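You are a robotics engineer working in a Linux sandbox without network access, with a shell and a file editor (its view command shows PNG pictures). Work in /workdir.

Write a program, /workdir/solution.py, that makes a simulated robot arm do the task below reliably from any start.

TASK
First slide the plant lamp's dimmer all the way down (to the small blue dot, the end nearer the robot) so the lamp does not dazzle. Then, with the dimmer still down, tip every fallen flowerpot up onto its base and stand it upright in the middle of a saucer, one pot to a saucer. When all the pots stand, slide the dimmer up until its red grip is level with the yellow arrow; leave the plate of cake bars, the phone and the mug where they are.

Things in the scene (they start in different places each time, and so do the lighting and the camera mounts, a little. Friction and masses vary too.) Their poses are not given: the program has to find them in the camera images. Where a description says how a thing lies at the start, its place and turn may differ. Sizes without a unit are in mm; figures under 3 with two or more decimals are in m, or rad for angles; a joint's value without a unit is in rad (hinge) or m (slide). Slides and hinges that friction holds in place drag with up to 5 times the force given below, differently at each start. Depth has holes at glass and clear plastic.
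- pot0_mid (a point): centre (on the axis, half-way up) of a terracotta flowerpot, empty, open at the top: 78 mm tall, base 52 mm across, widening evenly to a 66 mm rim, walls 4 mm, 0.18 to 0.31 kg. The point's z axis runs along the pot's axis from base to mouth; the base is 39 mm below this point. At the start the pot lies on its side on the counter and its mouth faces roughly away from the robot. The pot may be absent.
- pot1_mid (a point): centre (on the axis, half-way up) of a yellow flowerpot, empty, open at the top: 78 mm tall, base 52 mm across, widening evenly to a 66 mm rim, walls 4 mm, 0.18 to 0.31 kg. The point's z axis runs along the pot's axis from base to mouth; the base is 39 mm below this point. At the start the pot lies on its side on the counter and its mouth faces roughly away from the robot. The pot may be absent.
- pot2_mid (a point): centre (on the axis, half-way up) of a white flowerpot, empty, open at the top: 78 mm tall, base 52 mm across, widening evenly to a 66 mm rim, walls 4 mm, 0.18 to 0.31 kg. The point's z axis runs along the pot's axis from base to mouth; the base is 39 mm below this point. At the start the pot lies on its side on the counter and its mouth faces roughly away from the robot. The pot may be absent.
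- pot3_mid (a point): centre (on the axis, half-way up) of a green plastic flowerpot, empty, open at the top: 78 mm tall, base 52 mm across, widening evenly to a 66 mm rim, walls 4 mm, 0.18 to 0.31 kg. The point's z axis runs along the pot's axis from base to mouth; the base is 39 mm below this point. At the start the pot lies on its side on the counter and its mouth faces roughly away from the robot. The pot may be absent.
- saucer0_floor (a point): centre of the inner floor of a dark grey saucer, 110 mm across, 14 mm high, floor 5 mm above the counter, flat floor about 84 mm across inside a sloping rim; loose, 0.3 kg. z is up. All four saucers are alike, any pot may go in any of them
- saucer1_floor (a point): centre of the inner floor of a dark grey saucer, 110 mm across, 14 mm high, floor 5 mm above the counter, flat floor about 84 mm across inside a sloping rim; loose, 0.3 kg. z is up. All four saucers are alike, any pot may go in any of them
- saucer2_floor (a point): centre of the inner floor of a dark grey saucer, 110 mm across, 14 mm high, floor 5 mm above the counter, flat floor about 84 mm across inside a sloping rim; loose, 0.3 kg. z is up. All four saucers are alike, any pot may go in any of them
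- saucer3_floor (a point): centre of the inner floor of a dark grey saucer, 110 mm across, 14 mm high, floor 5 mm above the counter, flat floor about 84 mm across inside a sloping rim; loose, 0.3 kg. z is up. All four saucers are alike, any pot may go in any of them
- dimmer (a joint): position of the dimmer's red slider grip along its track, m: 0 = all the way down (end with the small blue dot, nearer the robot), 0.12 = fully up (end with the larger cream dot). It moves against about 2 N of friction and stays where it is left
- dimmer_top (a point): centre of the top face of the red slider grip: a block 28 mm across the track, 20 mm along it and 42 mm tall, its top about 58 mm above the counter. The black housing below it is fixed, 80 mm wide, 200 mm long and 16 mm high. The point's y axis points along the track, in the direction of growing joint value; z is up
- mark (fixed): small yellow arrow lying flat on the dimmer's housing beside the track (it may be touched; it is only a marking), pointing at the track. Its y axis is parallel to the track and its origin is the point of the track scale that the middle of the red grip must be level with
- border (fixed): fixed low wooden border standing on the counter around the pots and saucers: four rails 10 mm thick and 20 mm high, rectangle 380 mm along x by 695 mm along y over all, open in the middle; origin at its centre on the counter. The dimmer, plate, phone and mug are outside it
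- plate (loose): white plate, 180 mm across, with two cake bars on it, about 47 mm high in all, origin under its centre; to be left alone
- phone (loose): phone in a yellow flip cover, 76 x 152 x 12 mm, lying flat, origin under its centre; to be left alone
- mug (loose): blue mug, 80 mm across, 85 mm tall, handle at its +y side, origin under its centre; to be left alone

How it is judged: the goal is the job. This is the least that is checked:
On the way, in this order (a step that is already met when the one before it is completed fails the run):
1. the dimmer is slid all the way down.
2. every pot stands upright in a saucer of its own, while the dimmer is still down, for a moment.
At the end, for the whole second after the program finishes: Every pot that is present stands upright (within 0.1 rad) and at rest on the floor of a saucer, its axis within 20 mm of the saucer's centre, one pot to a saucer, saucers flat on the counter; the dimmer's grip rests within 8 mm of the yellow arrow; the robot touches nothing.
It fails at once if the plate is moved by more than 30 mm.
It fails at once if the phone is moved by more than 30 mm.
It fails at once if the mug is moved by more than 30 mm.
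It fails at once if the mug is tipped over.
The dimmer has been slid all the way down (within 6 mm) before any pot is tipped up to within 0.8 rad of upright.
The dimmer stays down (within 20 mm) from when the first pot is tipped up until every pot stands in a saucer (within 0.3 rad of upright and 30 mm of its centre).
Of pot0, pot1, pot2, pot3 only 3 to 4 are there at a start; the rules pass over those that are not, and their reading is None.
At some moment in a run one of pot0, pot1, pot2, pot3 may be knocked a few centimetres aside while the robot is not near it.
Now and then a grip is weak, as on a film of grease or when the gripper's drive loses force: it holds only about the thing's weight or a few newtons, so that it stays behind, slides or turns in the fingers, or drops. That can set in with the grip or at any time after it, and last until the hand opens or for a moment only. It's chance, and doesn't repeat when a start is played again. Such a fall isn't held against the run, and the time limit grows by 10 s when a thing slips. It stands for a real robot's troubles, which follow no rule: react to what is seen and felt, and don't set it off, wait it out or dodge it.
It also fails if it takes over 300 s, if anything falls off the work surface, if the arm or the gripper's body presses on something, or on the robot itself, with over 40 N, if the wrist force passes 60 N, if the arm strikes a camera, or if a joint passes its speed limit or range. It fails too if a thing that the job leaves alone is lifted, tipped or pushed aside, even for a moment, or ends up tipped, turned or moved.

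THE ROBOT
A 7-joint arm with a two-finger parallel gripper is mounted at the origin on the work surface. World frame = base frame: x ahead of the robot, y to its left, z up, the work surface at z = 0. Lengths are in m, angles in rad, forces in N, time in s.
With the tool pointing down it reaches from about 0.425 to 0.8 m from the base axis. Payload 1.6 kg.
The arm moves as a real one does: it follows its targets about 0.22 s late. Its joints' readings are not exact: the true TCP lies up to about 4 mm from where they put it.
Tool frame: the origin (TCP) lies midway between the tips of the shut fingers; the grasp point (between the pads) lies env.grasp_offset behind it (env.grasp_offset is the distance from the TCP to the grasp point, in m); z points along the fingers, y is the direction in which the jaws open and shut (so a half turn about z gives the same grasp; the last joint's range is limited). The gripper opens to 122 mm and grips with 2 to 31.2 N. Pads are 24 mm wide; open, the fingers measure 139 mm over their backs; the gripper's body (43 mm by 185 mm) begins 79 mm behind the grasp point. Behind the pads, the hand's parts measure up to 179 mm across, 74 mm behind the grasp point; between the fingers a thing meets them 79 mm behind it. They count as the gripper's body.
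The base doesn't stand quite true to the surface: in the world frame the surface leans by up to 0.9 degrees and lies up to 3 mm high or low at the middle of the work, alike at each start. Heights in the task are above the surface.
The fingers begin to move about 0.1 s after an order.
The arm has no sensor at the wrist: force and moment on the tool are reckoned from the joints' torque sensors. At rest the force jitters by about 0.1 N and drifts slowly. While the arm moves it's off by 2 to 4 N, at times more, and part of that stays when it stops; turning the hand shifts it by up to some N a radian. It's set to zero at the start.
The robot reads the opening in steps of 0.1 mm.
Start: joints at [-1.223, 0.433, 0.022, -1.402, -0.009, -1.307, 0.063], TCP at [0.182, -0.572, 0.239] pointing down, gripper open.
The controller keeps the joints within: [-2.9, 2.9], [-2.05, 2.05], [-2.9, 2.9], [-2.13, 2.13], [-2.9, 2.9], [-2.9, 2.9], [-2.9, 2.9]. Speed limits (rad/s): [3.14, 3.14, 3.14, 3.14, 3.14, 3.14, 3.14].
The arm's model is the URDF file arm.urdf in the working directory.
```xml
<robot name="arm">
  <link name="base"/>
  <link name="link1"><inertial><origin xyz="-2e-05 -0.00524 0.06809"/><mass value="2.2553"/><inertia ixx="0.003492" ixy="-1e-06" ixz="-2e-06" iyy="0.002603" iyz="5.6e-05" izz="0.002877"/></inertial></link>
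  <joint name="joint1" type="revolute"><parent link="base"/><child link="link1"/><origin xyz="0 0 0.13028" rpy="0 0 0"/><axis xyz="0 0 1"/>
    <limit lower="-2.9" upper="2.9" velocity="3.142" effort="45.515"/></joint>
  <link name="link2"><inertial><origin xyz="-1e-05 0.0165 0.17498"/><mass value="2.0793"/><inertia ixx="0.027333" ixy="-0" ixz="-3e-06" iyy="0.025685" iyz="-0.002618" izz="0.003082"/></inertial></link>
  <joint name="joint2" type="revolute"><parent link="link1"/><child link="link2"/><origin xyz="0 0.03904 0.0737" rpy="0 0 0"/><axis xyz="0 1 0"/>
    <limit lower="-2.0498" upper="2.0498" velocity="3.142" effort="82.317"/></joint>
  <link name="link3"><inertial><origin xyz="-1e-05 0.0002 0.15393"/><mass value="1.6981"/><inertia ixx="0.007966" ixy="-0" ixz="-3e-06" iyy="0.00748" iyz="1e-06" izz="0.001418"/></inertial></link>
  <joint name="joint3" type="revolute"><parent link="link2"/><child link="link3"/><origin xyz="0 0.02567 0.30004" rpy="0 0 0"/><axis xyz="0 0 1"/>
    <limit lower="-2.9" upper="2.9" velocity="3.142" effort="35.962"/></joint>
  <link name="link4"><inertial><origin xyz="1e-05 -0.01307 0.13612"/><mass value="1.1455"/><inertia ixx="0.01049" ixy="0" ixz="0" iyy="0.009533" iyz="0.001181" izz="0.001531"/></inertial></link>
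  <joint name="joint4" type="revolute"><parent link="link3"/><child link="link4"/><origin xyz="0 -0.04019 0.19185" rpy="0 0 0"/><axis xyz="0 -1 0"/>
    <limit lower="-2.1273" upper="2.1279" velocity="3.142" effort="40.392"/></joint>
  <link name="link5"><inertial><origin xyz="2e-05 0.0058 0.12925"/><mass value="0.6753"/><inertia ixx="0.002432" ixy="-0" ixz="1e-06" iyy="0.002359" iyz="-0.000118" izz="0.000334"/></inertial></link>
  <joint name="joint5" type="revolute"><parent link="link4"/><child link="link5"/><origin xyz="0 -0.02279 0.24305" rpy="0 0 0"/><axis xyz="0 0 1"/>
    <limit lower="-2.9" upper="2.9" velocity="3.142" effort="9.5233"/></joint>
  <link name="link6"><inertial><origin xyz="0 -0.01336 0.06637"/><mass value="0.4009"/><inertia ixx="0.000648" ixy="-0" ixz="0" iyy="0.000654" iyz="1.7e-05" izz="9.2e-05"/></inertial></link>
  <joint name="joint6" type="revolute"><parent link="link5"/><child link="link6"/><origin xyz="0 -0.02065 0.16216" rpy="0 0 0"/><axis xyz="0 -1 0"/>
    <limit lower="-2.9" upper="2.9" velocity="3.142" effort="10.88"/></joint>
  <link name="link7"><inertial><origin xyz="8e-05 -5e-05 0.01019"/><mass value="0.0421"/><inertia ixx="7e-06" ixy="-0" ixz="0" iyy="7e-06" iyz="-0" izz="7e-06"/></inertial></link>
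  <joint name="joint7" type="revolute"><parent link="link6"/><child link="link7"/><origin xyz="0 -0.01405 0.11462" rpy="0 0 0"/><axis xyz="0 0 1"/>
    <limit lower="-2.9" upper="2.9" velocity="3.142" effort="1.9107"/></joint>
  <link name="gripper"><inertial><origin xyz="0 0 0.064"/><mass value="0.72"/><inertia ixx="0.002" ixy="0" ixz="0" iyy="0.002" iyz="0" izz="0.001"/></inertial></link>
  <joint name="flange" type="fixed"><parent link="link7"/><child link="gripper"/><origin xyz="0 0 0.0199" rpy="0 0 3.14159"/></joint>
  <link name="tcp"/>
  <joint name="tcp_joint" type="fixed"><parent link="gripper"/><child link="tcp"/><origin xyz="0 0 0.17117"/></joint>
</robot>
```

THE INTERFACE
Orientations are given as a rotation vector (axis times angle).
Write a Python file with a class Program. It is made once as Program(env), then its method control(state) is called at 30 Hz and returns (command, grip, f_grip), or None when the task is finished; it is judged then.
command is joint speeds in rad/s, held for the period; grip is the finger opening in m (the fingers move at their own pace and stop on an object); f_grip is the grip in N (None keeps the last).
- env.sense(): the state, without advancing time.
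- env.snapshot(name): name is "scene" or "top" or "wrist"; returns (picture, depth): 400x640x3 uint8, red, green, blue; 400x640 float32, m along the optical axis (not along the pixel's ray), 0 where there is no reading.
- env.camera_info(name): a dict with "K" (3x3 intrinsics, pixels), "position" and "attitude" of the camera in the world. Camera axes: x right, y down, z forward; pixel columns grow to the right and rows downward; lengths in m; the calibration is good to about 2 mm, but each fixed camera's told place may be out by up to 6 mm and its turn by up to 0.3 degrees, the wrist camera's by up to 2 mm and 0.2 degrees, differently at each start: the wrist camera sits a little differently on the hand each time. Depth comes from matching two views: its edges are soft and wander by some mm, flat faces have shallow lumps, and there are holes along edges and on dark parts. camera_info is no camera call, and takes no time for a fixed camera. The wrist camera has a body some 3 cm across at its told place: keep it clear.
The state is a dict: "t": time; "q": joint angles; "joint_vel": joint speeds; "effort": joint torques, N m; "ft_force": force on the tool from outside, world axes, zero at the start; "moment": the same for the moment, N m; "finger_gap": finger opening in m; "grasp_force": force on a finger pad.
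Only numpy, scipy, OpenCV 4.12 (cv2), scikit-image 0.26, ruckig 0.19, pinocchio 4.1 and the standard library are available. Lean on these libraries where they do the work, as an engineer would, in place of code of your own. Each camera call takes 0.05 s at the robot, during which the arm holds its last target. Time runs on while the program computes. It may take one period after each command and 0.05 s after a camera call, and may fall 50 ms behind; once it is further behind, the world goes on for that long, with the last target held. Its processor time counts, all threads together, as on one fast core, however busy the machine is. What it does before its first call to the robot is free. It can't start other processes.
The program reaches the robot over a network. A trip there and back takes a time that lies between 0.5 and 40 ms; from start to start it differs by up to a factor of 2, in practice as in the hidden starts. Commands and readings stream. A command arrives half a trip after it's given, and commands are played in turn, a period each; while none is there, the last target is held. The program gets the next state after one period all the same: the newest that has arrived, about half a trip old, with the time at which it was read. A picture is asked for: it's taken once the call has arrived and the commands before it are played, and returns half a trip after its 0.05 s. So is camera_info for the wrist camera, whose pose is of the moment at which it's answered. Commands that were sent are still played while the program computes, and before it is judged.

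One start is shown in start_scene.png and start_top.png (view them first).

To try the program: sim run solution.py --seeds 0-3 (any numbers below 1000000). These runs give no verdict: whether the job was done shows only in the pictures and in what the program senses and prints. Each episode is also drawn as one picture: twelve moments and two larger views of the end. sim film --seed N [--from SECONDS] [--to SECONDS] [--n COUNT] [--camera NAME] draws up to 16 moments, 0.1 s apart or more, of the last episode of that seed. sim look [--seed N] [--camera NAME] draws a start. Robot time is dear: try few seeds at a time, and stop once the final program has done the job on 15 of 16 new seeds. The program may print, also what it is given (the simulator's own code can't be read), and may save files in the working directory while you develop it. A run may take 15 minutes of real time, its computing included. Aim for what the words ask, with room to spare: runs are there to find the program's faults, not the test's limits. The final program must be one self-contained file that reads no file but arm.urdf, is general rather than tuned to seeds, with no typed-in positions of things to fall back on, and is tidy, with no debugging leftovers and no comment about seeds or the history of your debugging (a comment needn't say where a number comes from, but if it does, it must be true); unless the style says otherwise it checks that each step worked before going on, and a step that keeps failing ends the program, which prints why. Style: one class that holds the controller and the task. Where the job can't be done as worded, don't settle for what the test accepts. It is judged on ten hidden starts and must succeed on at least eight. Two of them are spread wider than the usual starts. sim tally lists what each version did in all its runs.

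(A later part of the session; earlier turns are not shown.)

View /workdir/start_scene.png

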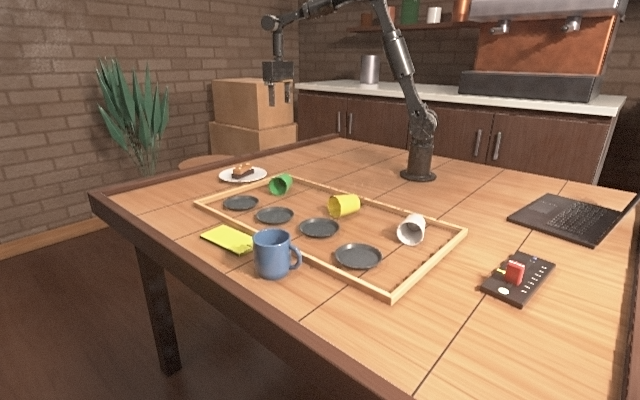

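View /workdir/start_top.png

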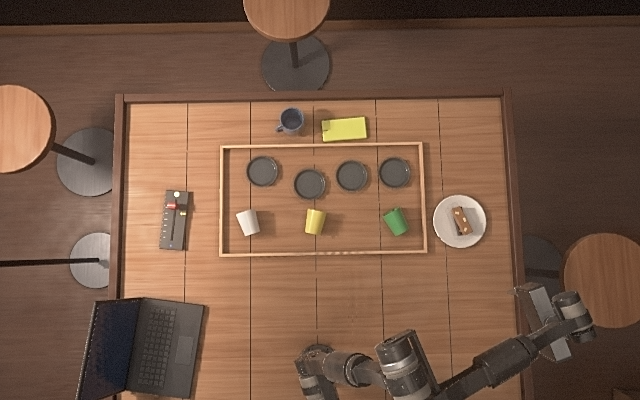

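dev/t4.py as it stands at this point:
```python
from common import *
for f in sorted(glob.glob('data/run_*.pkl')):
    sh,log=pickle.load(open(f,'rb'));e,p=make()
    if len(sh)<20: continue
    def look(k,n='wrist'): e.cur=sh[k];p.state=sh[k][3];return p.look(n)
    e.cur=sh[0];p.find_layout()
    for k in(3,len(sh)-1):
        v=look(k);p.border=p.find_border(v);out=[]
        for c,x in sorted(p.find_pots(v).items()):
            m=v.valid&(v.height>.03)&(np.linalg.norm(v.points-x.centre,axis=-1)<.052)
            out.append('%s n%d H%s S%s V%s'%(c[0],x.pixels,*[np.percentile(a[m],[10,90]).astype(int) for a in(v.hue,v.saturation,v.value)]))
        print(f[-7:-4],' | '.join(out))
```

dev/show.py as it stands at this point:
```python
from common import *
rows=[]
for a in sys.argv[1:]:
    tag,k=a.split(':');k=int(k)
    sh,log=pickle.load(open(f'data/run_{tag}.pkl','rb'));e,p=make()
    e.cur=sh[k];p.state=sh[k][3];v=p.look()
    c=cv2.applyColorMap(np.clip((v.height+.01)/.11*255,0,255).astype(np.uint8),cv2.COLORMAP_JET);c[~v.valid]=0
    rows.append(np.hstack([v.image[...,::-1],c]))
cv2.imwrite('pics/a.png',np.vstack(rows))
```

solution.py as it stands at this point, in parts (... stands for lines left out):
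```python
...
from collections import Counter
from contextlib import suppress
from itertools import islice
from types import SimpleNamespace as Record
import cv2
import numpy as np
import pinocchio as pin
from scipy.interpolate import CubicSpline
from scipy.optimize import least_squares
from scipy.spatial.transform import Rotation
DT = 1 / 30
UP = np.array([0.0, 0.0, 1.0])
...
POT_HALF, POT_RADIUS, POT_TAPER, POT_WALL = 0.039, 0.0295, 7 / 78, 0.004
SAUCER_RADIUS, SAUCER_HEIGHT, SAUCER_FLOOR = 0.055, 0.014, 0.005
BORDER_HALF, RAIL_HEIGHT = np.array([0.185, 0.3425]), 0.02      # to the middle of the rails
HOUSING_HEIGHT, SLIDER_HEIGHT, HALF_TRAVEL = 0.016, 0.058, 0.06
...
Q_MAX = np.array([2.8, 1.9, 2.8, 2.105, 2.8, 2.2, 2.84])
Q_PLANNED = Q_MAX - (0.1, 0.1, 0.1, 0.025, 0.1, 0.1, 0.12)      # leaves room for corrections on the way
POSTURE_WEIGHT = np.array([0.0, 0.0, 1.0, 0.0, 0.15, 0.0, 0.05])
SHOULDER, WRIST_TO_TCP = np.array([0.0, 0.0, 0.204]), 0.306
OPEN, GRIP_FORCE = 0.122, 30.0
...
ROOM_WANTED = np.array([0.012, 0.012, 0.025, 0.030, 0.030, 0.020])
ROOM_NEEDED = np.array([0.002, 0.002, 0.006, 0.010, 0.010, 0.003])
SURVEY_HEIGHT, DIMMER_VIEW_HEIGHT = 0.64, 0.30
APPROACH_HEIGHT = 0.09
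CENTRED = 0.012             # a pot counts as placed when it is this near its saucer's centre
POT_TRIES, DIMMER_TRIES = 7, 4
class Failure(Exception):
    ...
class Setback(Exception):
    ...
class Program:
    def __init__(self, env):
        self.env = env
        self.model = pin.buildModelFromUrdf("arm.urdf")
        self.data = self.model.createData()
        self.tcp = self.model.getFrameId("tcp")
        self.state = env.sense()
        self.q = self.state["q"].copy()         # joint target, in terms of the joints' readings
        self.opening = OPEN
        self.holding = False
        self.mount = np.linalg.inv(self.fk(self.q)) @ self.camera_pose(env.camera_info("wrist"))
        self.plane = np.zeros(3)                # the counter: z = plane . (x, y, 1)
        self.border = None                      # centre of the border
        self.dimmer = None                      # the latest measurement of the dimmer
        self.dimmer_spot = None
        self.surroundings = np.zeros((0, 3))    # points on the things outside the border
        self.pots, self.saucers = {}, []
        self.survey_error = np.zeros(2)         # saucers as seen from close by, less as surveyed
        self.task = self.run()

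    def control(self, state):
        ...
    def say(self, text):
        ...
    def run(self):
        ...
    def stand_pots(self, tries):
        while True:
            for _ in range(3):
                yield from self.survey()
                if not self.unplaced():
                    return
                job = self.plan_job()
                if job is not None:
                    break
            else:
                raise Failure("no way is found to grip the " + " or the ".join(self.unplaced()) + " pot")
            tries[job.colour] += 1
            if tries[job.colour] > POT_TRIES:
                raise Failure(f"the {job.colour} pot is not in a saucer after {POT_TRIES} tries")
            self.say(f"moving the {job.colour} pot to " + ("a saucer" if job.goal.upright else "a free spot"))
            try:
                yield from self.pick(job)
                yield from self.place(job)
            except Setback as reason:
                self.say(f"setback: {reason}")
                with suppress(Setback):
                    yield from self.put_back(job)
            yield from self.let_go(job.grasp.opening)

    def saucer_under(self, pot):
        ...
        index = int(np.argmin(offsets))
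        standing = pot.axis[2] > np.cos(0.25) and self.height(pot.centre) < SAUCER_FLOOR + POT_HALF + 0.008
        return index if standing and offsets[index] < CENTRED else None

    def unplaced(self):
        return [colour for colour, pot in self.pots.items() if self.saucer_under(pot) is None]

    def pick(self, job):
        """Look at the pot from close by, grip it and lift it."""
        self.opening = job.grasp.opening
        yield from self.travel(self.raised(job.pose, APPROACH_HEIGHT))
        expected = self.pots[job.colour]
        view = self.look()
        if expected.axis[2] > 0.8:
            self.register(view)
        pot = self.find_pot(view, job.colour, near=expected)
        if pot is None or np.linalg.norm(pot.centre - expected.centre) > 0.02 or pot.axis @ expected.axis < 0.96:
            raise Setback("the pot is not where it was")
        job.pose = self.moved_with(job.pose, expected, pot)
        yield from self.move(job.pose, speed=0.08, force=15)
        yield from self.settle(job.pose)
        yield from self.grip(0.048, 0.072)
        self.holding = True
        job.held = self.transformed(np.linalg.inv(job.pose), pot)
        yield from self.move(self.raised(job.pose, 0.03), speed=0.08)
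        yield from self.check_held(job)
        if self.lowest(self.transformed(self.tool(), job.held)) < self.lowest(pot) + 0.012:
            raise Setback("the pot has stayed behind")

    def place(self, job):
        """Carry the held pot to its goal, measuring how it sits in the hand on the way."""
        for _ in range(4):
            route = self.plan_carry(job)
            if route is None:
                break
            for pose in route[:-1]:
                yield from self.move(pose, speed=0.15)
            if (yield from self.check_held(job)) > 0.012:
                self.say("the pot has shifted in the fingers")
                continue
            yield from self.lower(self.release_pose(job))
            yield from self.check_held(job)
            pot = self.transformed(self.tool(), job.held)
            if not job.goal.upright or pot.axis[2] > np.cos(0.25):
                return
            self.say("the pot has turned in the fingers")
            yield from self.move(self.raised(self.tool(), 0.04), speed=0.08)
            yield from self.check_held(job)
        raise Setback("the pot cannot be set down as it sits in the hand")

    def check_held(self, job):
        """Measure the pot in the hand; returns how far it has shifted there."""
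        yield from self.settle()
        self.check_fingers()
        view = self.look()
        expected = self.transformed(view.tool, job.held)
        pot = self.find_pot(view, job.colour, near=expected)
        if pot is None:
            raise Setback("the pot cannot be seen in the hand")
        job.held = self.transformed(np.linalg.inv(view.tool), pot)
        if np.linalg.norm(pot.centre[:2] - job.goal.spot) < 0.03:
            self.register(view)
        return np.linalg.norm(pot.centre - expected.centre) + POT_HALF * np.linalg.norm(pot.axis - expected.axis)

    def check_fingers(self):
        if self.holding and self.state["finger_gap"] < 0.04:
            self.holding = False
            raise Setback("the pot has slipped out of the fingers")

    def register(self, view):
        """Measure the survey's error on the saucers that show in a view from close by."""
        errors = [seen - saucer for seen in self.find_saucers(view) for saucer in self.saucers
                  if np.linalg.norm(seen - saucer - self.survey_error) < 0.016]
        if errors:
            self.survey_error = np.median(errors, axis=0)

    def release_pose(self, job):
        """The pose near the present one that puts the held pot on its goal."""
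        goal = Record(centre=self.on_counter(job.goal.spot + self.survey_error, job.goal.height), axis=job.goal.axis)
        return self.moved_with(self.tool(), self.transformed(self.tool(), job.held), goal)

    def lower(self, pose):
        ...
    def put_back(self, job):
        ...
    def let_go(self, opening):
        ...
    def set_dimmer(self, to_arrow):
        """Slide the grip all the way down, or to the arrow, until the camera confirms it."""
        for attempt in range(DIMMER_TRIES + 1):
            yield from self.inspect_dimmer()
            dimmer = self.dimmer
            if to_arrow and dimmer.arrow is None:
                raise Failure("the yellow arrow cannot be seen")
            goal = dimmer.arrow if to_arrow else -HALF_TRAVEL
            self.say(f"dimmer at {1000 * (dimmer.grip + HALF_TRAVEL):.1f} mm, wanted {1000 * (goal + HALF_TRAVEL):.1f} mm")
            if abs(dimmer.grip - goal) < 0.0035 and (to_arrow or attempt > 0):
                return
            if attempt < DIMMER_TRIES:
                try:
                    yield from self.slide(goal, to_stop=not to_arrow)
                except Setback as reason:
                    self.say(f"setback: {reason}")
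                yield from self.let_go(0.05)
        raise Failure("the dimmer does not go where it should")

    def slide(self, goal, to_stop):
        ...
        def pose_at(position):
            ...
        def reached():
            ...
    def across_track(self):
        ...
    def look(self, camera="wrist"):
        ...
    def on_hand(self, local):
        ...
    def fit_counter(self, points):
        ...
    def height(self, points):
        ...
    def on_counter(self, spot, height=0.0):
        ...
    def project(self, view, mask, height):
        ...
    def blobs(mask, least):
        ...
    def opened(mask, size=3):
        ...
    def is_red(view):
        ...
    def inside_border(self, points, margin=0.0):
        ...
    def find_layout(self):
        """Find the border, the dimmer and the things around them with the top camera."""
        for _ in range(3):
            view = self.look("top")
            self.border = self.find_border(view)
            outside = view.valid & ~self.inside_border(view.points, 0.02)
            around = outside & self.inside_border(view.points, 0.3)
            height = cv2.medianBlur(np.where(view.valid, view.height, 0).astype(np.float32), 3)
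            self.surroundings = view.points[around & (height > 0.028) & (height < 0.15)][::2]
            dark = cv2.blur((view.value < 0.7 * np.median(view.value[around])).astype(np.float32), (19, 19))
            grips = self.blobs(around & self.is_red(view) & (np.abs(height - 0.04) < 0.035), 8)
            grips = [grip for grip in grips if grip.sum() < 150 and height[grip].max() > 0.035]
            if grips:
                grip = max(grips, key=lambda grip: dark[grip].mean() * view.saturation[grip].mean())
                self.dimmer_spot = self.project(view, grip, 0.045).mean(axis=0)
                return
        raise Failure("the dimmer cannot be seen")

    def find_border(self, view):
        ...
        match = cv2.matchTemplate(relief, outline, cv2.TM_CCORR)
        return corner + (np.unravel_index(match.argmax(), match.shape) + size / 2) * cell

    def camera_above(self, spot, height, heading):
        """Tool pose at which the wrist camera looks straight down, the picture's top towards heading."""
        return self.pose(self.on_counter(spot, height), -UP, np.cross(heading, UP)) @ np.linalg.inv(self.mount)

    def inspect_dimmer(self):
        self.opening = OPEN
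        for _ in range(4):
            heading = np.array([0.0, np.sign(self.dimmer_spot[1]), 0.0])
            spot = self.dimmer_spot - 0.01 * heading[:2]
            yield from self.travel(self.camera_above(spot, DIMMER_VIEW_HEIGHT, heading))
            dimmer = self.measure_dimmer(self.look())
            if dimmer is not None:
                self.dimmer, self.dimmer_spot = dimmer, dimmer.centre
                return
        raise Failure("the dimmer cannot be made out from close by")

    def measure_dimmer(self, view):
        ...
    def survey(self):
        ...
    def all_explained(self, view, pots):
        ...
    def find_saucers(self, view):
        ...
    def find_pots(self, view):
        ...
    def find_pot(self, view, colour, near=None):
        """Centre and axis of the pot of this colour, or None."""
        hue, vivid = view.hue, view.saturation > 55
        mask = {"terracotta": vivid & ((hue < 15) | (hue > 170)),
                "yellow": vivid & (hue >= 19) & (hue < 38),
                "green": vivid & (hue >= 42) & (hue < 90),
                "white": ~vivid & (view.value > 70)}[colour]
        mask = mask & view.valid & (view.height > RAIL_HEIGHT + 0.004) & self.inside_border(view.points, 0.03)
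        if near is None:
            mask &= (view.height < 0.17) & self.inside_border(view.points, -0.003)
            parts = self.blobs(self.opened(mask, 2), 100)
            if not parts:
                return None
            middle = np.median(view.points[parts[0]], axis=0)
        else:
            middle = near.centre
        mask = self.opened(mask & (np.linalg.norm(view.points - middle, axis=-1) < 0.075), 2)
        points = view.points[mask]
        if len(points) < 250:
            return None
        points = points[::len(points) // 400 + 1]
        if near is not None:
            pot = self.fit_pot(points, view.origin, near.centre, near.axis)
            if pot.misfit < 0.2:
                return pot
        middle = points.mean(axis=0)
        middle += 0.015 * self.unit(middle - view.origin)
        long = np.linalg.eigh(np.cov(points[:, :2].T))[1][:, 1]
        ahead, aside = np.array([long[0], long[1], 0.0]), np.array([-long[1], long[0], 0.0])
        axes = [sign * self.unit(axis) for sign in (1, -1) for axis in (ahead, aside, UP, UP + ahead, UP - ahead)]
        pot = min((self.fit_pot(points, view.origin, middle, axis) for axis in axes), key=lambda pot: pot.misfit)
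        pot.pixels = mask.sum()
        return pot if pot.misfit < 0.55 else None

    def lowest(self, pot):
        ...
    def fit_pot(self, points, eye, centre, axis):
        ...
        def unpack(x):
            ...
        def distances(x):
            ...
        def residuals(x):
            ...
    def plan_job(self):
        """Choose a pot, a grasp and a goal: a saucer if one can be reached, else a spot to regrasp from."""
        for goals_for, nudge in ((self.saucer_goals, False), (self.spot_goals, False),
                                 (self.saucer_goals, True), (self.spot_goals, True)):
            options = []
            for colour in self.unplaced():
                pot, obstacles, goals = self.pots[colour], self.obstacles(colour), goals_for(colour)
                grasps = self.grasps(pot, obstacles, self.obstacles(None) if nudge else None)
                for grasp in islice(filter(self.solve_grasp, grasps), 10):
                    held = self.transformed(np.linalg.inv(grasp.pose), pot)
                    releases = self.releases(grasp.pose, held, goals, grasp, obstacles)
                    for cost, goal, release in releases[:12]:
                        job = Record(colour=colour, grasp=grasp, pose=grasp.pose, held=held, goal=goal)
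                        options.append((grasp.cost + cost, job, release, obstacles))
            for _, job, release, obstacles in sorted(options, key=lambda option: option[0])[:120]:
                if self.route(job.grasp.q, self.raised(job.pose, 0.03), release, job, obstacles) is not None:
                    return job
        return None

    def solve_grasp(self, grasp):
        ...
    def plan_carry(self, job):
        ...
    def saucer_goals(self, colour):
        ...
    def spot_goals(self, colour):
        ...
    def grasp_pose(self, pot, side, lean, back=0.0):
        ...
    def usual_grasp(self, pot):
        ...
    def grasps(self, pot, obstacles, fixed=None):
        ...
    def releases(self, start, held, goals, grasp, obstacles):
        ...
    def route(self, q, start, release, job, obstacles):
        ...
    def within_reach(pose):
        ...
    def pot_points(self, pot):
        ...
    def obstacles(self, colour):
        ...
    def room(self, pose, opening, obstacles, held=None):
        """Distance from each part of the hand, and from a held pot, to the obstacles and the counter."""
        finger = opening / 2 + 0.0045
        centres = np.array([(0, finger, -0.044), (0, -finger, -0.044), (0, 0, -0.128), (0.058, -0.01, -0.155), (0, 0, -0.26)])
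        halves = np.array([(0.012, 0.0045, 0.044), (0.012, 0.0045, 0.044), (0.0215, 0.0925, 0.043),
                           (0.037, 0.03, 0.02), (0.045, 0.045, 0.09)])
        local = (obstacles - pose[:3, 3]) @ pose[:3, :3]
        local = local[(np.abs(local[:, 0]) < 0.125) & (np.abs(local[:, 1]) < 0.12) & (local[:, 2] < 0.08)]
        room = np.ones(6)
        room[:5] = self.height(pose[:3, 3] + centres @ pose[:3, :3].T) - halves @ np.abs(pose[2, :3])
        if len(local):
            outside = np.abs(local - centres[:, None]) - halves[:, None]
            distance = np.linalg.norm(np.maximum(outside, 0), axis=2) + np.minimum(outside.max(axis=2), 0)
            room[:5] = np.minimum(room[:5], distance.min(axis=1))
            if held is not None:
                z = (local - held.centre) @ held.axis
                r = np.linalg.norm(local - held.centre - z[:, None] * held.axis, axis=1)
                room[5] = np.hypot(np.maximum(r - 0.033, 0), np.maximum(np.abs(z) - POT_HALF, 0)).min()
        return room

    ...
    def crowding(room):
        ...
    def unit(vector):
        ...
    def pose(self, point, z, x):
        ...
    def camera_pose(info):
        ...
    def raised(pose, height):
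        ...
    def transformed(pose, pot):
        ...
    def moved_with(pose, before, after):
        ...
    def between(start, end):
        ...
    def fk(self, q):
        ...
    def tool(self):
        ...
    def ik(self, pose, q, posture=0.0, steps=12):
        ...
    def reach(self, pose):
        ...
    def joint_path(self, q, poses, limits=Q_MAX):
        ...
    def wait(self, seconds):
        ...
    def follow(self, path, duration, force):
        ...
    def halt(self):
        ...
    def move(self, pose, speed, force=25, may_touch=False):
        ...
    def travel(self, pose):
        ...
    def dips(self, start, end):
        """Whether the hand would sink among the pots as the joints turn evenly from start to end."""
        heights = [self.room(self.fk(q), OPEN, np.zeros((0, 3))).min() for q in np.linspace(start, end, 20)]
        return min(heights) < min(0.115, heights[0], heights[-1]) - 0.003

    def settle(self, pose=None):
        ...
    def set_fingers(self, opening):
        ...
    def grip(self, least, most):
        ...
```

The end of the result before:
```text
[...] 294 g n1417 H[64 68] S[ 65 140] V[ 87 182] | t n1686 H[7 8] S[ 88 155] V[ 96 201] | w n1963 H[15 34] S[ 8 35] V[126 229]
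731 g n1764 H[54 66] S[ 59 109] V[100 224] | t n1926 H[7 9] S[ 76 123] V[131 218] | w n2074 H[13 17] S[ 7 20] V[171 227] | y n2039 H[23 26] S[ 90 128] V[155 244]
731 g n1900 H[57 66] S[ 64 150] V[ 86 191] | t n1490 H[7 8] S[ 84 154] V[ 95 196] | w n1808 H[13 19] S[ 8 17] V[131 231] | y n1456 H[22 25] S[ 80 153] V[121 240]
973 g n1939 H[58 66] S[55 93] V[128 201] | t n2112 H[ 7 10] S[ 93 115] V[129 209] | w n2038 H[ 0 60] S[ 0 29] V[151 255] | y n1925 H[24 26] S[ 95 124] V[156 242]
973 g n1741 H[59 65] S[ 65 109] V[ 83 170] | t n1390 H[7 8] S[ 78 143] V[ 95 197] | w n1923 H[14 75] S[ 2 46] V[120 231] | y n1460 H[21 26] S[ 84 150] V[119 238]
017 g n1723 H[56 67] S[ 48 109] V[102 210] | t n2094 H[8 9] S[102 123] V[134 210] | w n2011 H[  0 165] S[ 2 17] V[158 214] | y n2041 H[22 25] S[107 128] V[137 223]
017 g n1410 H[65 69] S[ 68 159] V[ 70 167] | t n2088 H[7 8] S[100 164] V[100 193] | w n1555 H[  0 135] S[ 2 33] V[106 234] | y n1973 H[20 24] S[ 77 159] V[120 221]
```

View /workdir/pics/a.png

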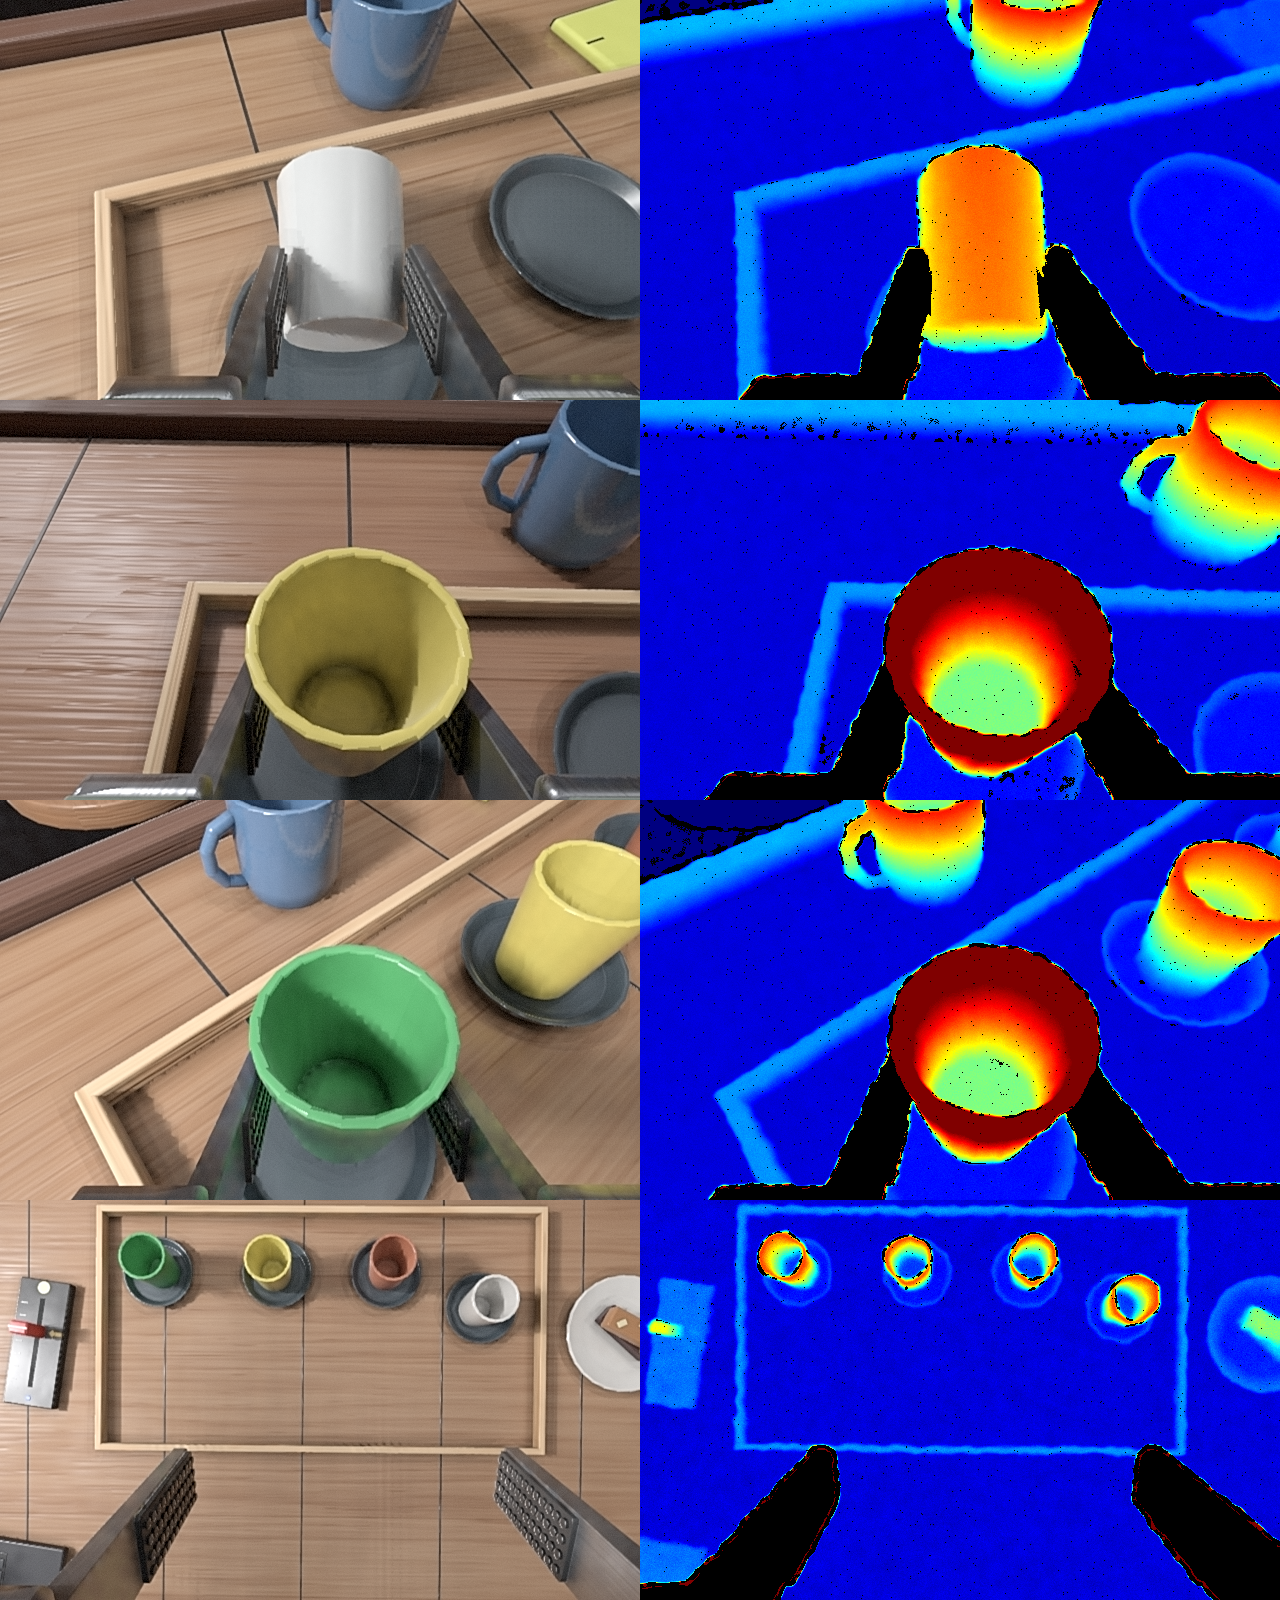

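```bash
cd /workdir; python - <<'E'
s=open('solution.py').read()
def rep(a,b):
    global s
    assert s.count(a)==1,(s.count(a),a)
    s=s.replace(a,b)
def block(a,b,new):
    global s
    i=s.index(a);j=s.index(b,i);s=s[:i]+new+s[j:]
block("    def register","    def release_pose","")
rep('''        if np.linalg.norm(pot.centre[:2] - job.goal.spot) < 0.03:
            self.register(view)
''','')
rep('''        view = self.look()
        if expected.axis[2] > 0.8:
            self.register(view)
        pot = self.find_pot(view, job.colour, near=expected)
''','''        pot = self.find_pot(self.look(), job.colour, near=expected)
''')
rep('''                yield from self.pick(job)
''','''                if job.goal.upright:
                    yield from self.sight_saucer(job)
                yield from self.pick(job)
''')
rep('''    def pick(self, job):''','''    def sight_saucer(self, job):
        """Look at the saucer in the posture of placing, so that the arm's own errors cancel."""
        pose = self.raised(job.release, 0.14)
        if self.reach(pose) is None:
            return
        yield from self.travel(pose)
        for centre in self.find_saucers(self.look()):
            if np.linalg.norm(centre - job.goal.spot) < 0.02:
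                self.survey_error = centre - job.goal.spot

    def pick(self, job):''')
rep('''held=held, goal=goal)
                        options.append((grasp.cost + cost, job, release, obstacles))
            for _, job, release, obstacles in sorted''','''held=held, goal=goal, release=release)
                        options.append((grasp.cost + cost, job, obstacles))
            for _, job, obstacles in sorted''')
rep("self.raised(job.pose, 0.03), release, job, obstacles)","self.raised(job.pose, 0.03), job.release, job, obstacles)")
rep("# saucers as seen from close by, less as surveyed","# a saucer's place seen from close by, minus its surveyed place")
rep('''            self.surroundings = view.points[around & (height > 0.028) & (height < 0.15)][::2]
''','''            tall = view.points[around & (height > 0.028) & (height < 0.15)][::2]
            inward = np.clip(self.border - tall[:, :2], -0.01, 0.01)
            self.surroundings = tall + np.c_[inward, np.full(len(tall), 0.02)]      # allows for this camera's errors
''')
rep('''        if len(local):
            outside''','''        room[2:5] -= RAIL_HEIGHT        # all but the fingers stay above the low things too
        if len(local):
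            outside''')
rep('''        heights = [self.room(self.fk(q), OPEN, np.zeros((0, 3))).min()''','''        heights = [self.room(self.fk(q), OPEN, np.zeros((0, 3))).min()''')
rep('''        hue, vivid = view.hue, view.saturation > 55
''','''        hue, vivid = view.hue, view.saturation > 55
        green = (hue >= 45) & (hue < 85) & (view.saturation > 35)
''')
rep('''"green": vivid & (hue >= 42) & (hue < 90),''','''"green": green,''')
rep('''"white": ~vivid & (view''','''"white": ~vivid & ~green & (view''')
rep('''        for _ in range(4):
            heading = np.array([0.0, np.sign(self.dimmer_spot[1]), 0.0])
            spot = self.dimmer_spot - 0.01 * heading[:2]
            yield from self.travel(self.camera_above(spot, DIMMER_VIEW_HEIGHT, heading))
            dimmer = self.measure_dimmer(self.look())
            if dimmer is not None:
''','''        heading = np.array([0.0, np.sign(self.dimmer_spot[1]), 0.0])
        for ahead, aside in ((0.0, -0.01), (0.0, -0.03), (-0.05, -0.05), (0.04, -0.05)):      # glare moves with the view
            spot = self.dimmer_spot + (ahead, aside * heading[1])
            yield from self.travel(self.camera_above(spot, DIMMER_VIEW_HEIGHT, heading))
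            dimmer = self.measure_dimmer(self.look())
            if dimmer is not None and (dimmer.arrow is not None or not need_arrow):
''')
rep("def inspect_dimmer(self):","def inspect_dimmer(self, need_arrow):")
rep("self.inspect_dimmer()","self.inspect_dimmer(need_arrow=to_arrow)")
rep('''            if to_arrow and dimmer.arrow is None:
                raise Failure("the yellow arrow cannot be seen")
''','')
rep("the dimmer cannot be made out from close by","the dimmer or its arrow cannot be made out from close by")
open('solution.py','w').write(s)
E
cat > dev/perc_tail.py <<'E'

_D = Program
class Program(_D):
    def run(s):
        s.find_layout()
        yield from s.inspect_dimmer(False); s.say('%d %s'%(len(s.shots),s.dimmer))
        yield from s.survey()
E
cat solution.py dev/dbg_tail.py dev/perc_tail.py > dev/perc.py; mkdir -p data/old; mv data/run_* data/old; sim run dev/perc.py --seeds 100-119 | grep -v -e peaks -e printed
export OMP_NUM_THREADS=1 OPENBLAS_NUM_THREADS=1; python dev/plan.py 0 60;python dev/plan.py 1 200
python - <<'E'
import pickle,glob,cv2,numpy as np
ims=[pickle.load(open(f,'rb'))[0][1][0][110:290,150:490,::-1] for f in sorted(glob.glob('data/run_*'))]
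cv2.imwrite('pics/a.png',np.vstack([np.hstack(ims[i:i+4]) for i in range(0,20,4)]))
E
```

View /workdir/pics/a.png

```text
seed 100: ran (8.53 s, 0.65 s of it while the program computed)
    tag 227545063
      4.3 s  2 namespace(centre=array([0.50920355, 0.43218014]), along=array([ 0.98947345, -0.14471451]), grip=np.float64(0.025494960882295224), arrow=np.float64(-0.003460194167987683))
      6.6 s  #2 g (444,-262,29) az-34 tilt85 off122.0 m0.15 | t (502,163,29) az12 tilt86 off143.8 m0.13 | w (454,10,28) az-29 tilt84 off172.2 m0.14
seed 101: ran (8.78 s, 0.67 s of it while the program computed)
    tag 227545128
      4.5 s  2 namespace(centre=array([0.51065677, 0.461124  ]), along=array([ 0.9983755 , -0.05697689]), grip=np.float64(-0.005064105663363769), arrow=np.float64(-0.01905775133639168))
      6.8 s  #2 w (432,-307,28) az6 tilt86 off200.9 m0.13 | y (455,-162,29) az-36 tilt86 off133.4 m0.15 | g (434,177,28) az-4 tilt85 off155.9 m0.10
seed 102: ran (8.4 s, 0.64 s of it while the program computed)
    tag 227545229
      4.3 s  2 namespace(centre=array([0.53716892, 0.40445626]), along=array([0.99935822, 0.03582116]), grip=np.float64(0.0026553130573289158), arrow=np.float64(-0.014343665975131772))
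      6.5 s  #2 t (527,29,28) az-3 tilt85 off140.6 m0.14 | w (488,-79,28) az1 tilt86 off129.3 m0.13 | y (459,184,28) az-33 tilt84 off201.2 m0.13
seed 103: ran (8.57 s, 0.68 s of it while the program computed)
    tag 227545063
      4.3 s  2 namespace(centre=array([0.55953157, 0.41284063]), along=array([0.98695693, 0.16098455]), grip=np.float64(-0.0019497200735601366), arrow=np.float64(0.03902897839366692))
      6.7 s  #2 w (449,-259,29) az-38 tilt85 off182.4 m0.15 | y (447,-46,28) az-41 tilt86 off214.7 m0.12 | g (459,102,28) az-2 tilt85 off193.4 m0.12
seed 104: ran (8.52 s, 0.66 s of it while the program computed)
    tag 227553031
      4.1 s  2 namespace(centre=array([0.48762214, 0.49972934]), along=array([ 0.97264364, -0.23230229]), grip=np.float64(0.01506120284071171), arrow=np.float64(0.000996344831497518))
      6.6 s  #2 y (475,-11,28) az0 tilt85 off144.2 m0.14 | w (451,-192,28) az26 tilt85 off152.0 m0.13 | g (446,146,29) az26 tilt87 off134.4 m0.10
seed 105: ran (8.67 s, 0.75 s of it while the program computed)
    tag 227553205
      4.3 s  2 namespace(centre=array([0.51558095, 0.41728389]), along=array([ 0.9927141 , -0.12049365]), grip=np.float64(0.036394570342631306), arrow=np.float64(-0.015304463145687343))
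      6.6 s  #2 t (490,-199,28) az10 tilt86 off150.2 m0.15 | w (473,48,28) az-27 tilt85 off175.8 m0.13 | y (450,165,28) az6 tilt86 off154.8 m0.11 | g (447,-72,28) az22 tilt85 off177.1 m0.13
seed 106: ran (8.57 s, 0.62 s of it while the program computed)
    tag 227553262
      4.4 s  2 namespace(centre=array([0.51067424, 0.43536511]), along=array([ 0.99277775, -0.11996805]), grip=np.float64(0.03667355458259499), arrow=np.float64(0.018749175782811146))
      6.7 s  #2 w (464,-280,28) az-28 tilt85 off165.8 m0.16 | t (489,93,28) az-6 tilt85 off134.6 m0.12 | y (438,-74,28) az-6 tilt84 off179.4 m0.14
seed 107: ran (8.67 s, 0.68 s of it while the program computed)
    tag 227553304
      4.3 s  2 namespace(centre=array([0.54462761, 0.43902096]), along=array([ 0.98242759, -0.18664413]), grip=np.float64(0.014806806258489806), arrow=np.float64(-0.012732245793963695))
      6.7 s  #2 y (491,-272,29) az-12 tilt85 off135.0 m0.18 | t (470,-157,29) az1 tilt85 off147.1 m0.14 | g (451,-4,28) az-17 tilt85 off166.1 m0.10
seed 108: ran (8.74 s, 0.82 s of it while the program computed)
    tag 227560836
      4.3 s  2 namespace(centre=array([0.51861989, 0.41974333]), along=array([0.99996392, 0.00849454]), grip=np.float64(0.036537790354653835), arrow=np.float64(0.03769788768560301))
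      6.7 s  #2 y (444,150,28) az3 tilt85 off188.5 m0.12 | t (468,-297,28) az22 tilt85 off165.4 m0.16 | w (504,54,28) az-3 tilt85 off128.7 m0.12 | g (463,-64,28) az5 tilt85 off163.7 m0.09
seed 109: ran (8.57 s, 0.78 s of it while the program computed)
    tag 227561565
      4.2 s  2 namespace(centre=array([0.54350269, 0.41596359]), along=array([0.97406009, 0.22628952]), grip=np.float64(-0.009916001329733762), arrow=np.float64(-0.007960928524254327))
      6.5 s  #2 y (511,-268,28) az-14 tilt85 off141.2 m0.16 | w (455,-73,28) az32 tilt86 off168.2 m0.14 | t (467,203,27) az-4 tilt85 off138.6 m0.18 | g (454,101,28) az6 tilt85 off186.8 m0.12
seed 110: ran (8.74 s, 0.62 s of it while the program computed)
    tag 227561743
      4.4 s  2 namespace(centre=array([0.53113055, 0.44982666]), along=array([ 0.99351419, -0.1137082 ]), grip=np.float64(0.006418856132757728), arrow=np.float64(0.03705455531712885))
      6.8 s  #2 g (501,-224,29) az-22 tilt86 off134.7 m0.15 | t (493,92,28) az-25 tilt84 off146.5 m0.15 | w (454,-100,28) az24 tilt84 off159.1 m0.11
seed 111: ran (8.42 s, 0.63 s of it while the program computed)
    tag 227561716
      4.2 s  2 namespace(centre=array([0.51955575, 0.42401016]), along=array([0.99032558, 0.13876328]), grip=np.float64(-0.0044032190050500705), arrow=np.float64(0.02753375544448766))
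      6.5 s  #2 w (486,117,28) az-22 tilt85 off142.8 m0.14 | y (472,-17,28) az25 tilt86 off136.7 m0.14 | g (446,-232,29) az-28 tilt86 off144.4 m0.11
seed 112: ran (8.65 s, 0.62 s of it while the program computed)
    tag 227569165
      4.4 s  2 namespace(centre=array([0.54001397, 0.41983658]), along=array([0.98353969, 0.18069225]), grip=np.float64(0.033249031712693104), arrow=np.float64(0.03591114749226884))
      6.7 s  #2 t (508,107,28) az8 tilt86 off140.5 m0.14 | w (488,243,28) az-0 tilt84 off173.2 m0.14 | y (472,-145,28) az17 tilt85 off174.6 m0.13
seed 113: ran (8.8 s, 0.84 s of it while the program computed)
    tag 227569592
      4.3 s  2 namespace(centre=array([0.50682503, 0.43410134]), along=array([ 0.99594609, -0.08995208]), grip=np.float64(0.03338600979872299), arrow=np.float64(-0.005307023091651574))
      6.7 s  #2 t (490,-283,28) az18 tilt85 off136.2 m0.13 | y (454,197,29) az-3 tilt85 off135.6 m0.14 | w (447,-67,29) az-0 tilt84 off148.5 m0.15 | g (439,85,28) az-0 tilt86 off159.9 m0.13
seed 114: ran (8.75 s, 0.79 s of it while the program computed)
    tag 227569491
      4.3 s  2 namespace(centre=array([0.56797022, 0.43041635]), along=array([ 0.96723427, -0.25388553]), grip=np.float64(-0.004063710029451798), arrow=np.float64(-0.022789829754670414))
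      6.7 s  #2 y (468,240,28) az1 tilt85 off151.1 m0.14 | w (478,-246,29) az-25 tilt86 off159.7 m0.13 | t (467,-84,28) az-20 tilt84 off158.4 m0.15 | g (495,54,28) az-20 tilt85 off140.2 m0.12
seed 115: ran (8.96 s, 0.87 s of it while the program computed)
    tag 227569797
      4.5 s  2 namespace(centre=array([0.54355848, 0.4473373 ]), along=array([ 0.98619219, -0.16560482]), grip=np.float64(0.012346012252449684), arrow=np.float64(-0.01682985589754133))
      6.9 s  #2 t (484,-289,28) az16 tilt84 off167.5 m0.18 | w (450,-169,28) az4 tilt85 off183.6 m0.14 | g (440,203,28) az-10 tilt86 off173.3 m0.09 | y (483,42,28) az-31 tilt85 off157.1 m0.14
seed 116: ran (8.97 s, 0.78 s of it while the program computed)
    tag 227576947
      4.5 s  2 namespace(centre=array([0.56298119, 0.45744753]), along=array([ 0.99120059, -0.13236842]), grip=np.float64(-0.009108451002813744), arrow=np.float64(0.009036255585796635))
      6.9 s  #2 y (524,223,29) az25 tilt86 off146.2 m0.10 | w (519,20,29) az-9 tilt85 off136.3 m0.13 | t (436,-214,29) az2 tilt85 off176.9 m0.14 | g (464,-79,28) az17 tilt85 off165.9 m0.09
seed 117: ran (8.66 s, 0.77 s of it while the program computed)
    tag 227577593
      4.3 s  2 namespace(centre=array([0.55802864, 0.40184763]), along=array([ 0.99776998, -0.06674628]), grip=np.float64(0.031909071669843574), arrow=np.float64(-0.010572008947290825))
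      6.6 s  #2 w (497,-162,28) az-4 tilt84 off173.8 m0.16 | y (482,-43,28) az-8 tilt85 off146.8 m0.14 | t (462,230,28) az-33 tilt84 off203.6 m0.14 | g (442,105,28) az-8 tilt85 off157.7 m0.12
seed 118: ran (8.7 s, 0.78 s of it while the program computed)
    tag 227577753
      4.3 s  2 namespace(centre=array([0.51395619, 0.4346748 ]), along=array([ 0.99966956, -0.02570559]), grip=np.float64(0.01045346582353593), arrow=np.float64(-0.006410230288478419))
      6.6 s  #2 t (504,-144,28) az5 tilt85 off137.6 m0.17 | w (496,-46,28) az21 tilt85 off172.9 m0.15 | y (472,48,28) az37 tilt86 off144.4 m0.15 | g (476,167,28) az4 tilt86 off156.7 m0.10
seed 119: ran (8.33 s, 0.62 s of it while the program computed)
    tag 227578496
      4.0 s  2 namespace(centre=array([0.52285808, 0.46255311]), along=array([ 0.9738634 , -0.22713449]), grip=np.float64(0.006564075096120122), arrow=np.float64(-0.015209579219358208))
      6.4 s  #2 w (428,-233,28) az1 tilt84 off163.2 m0.16 | y (469,232,28) az-10 tilt85 off150.0 m0.14 | t (498,111,27) az-18 tilt85 off133.7 m0.15
seed 100 drawn, picture: /workdir/pics/film_38_100.png
seed 101 drawn, picture: /workdir/pics/film_38_101.png
seed 102 drawn, picture: /workdir/pics/film_38_102.png
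seed 103 drawn, picture: /workdir/pics/film_38_103.png
seed 104 drawn, picture: /workdir/pics/film_38_104.png
seed 105 drawn, picture: /workdir/pics/film_38_105.png
seed 106 drawn, picture: /workdir/pics/film_38_106.png
seed 107 drawn, picture: /workdir/pics/film_38_107.png
seed 108 drawn, picture: /workdir/pics/film_38_108.png
seed 109 drawn, picture: /workdir/pics/film_38_109.png
seed 110 drawn, picture: /workdir/pics/film_38_110.png
seed 111 drawn, picture: /workdir/pics/film_38_111.png
seed 112 drawn, picture: /workdir/pics/film_38_112.png
seed 113 drawn, picture: /workdir/pics/film_38_113.png
seed 114 drawn, picture: /workdir/pics/film_38_114.png
seed 115 drawn, picture: /workdir/pics/film_38_115.png
seed 116 drawn, picture: /workdir/pics/film_38_116.png
seed 117 drawn, picture: /workdir/pics/film_38_117.png
seed 118 drawn, picture: /workdir/pics/film_38_118.png
seed 119 drawn, picture: /workdir/pics/film_38_119.png
20 run
60 60 extra [60] time [1.1899 1.2506 1.3342] cost [0.0349 0.0963 0.2264]
200 200 extra [130  70] time [0.6445 1.462  1.7102] cost [0.309  0.6815 1.6558]
Traceback (most recent call last):
  File "<stdin>", line 3, in <module>
ValueError: all the input array dimensions except for the concatenation axis must match exactly, but along dimension 1, the array at index 0 has size 1360 and the array at index 4 has size 1020
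```

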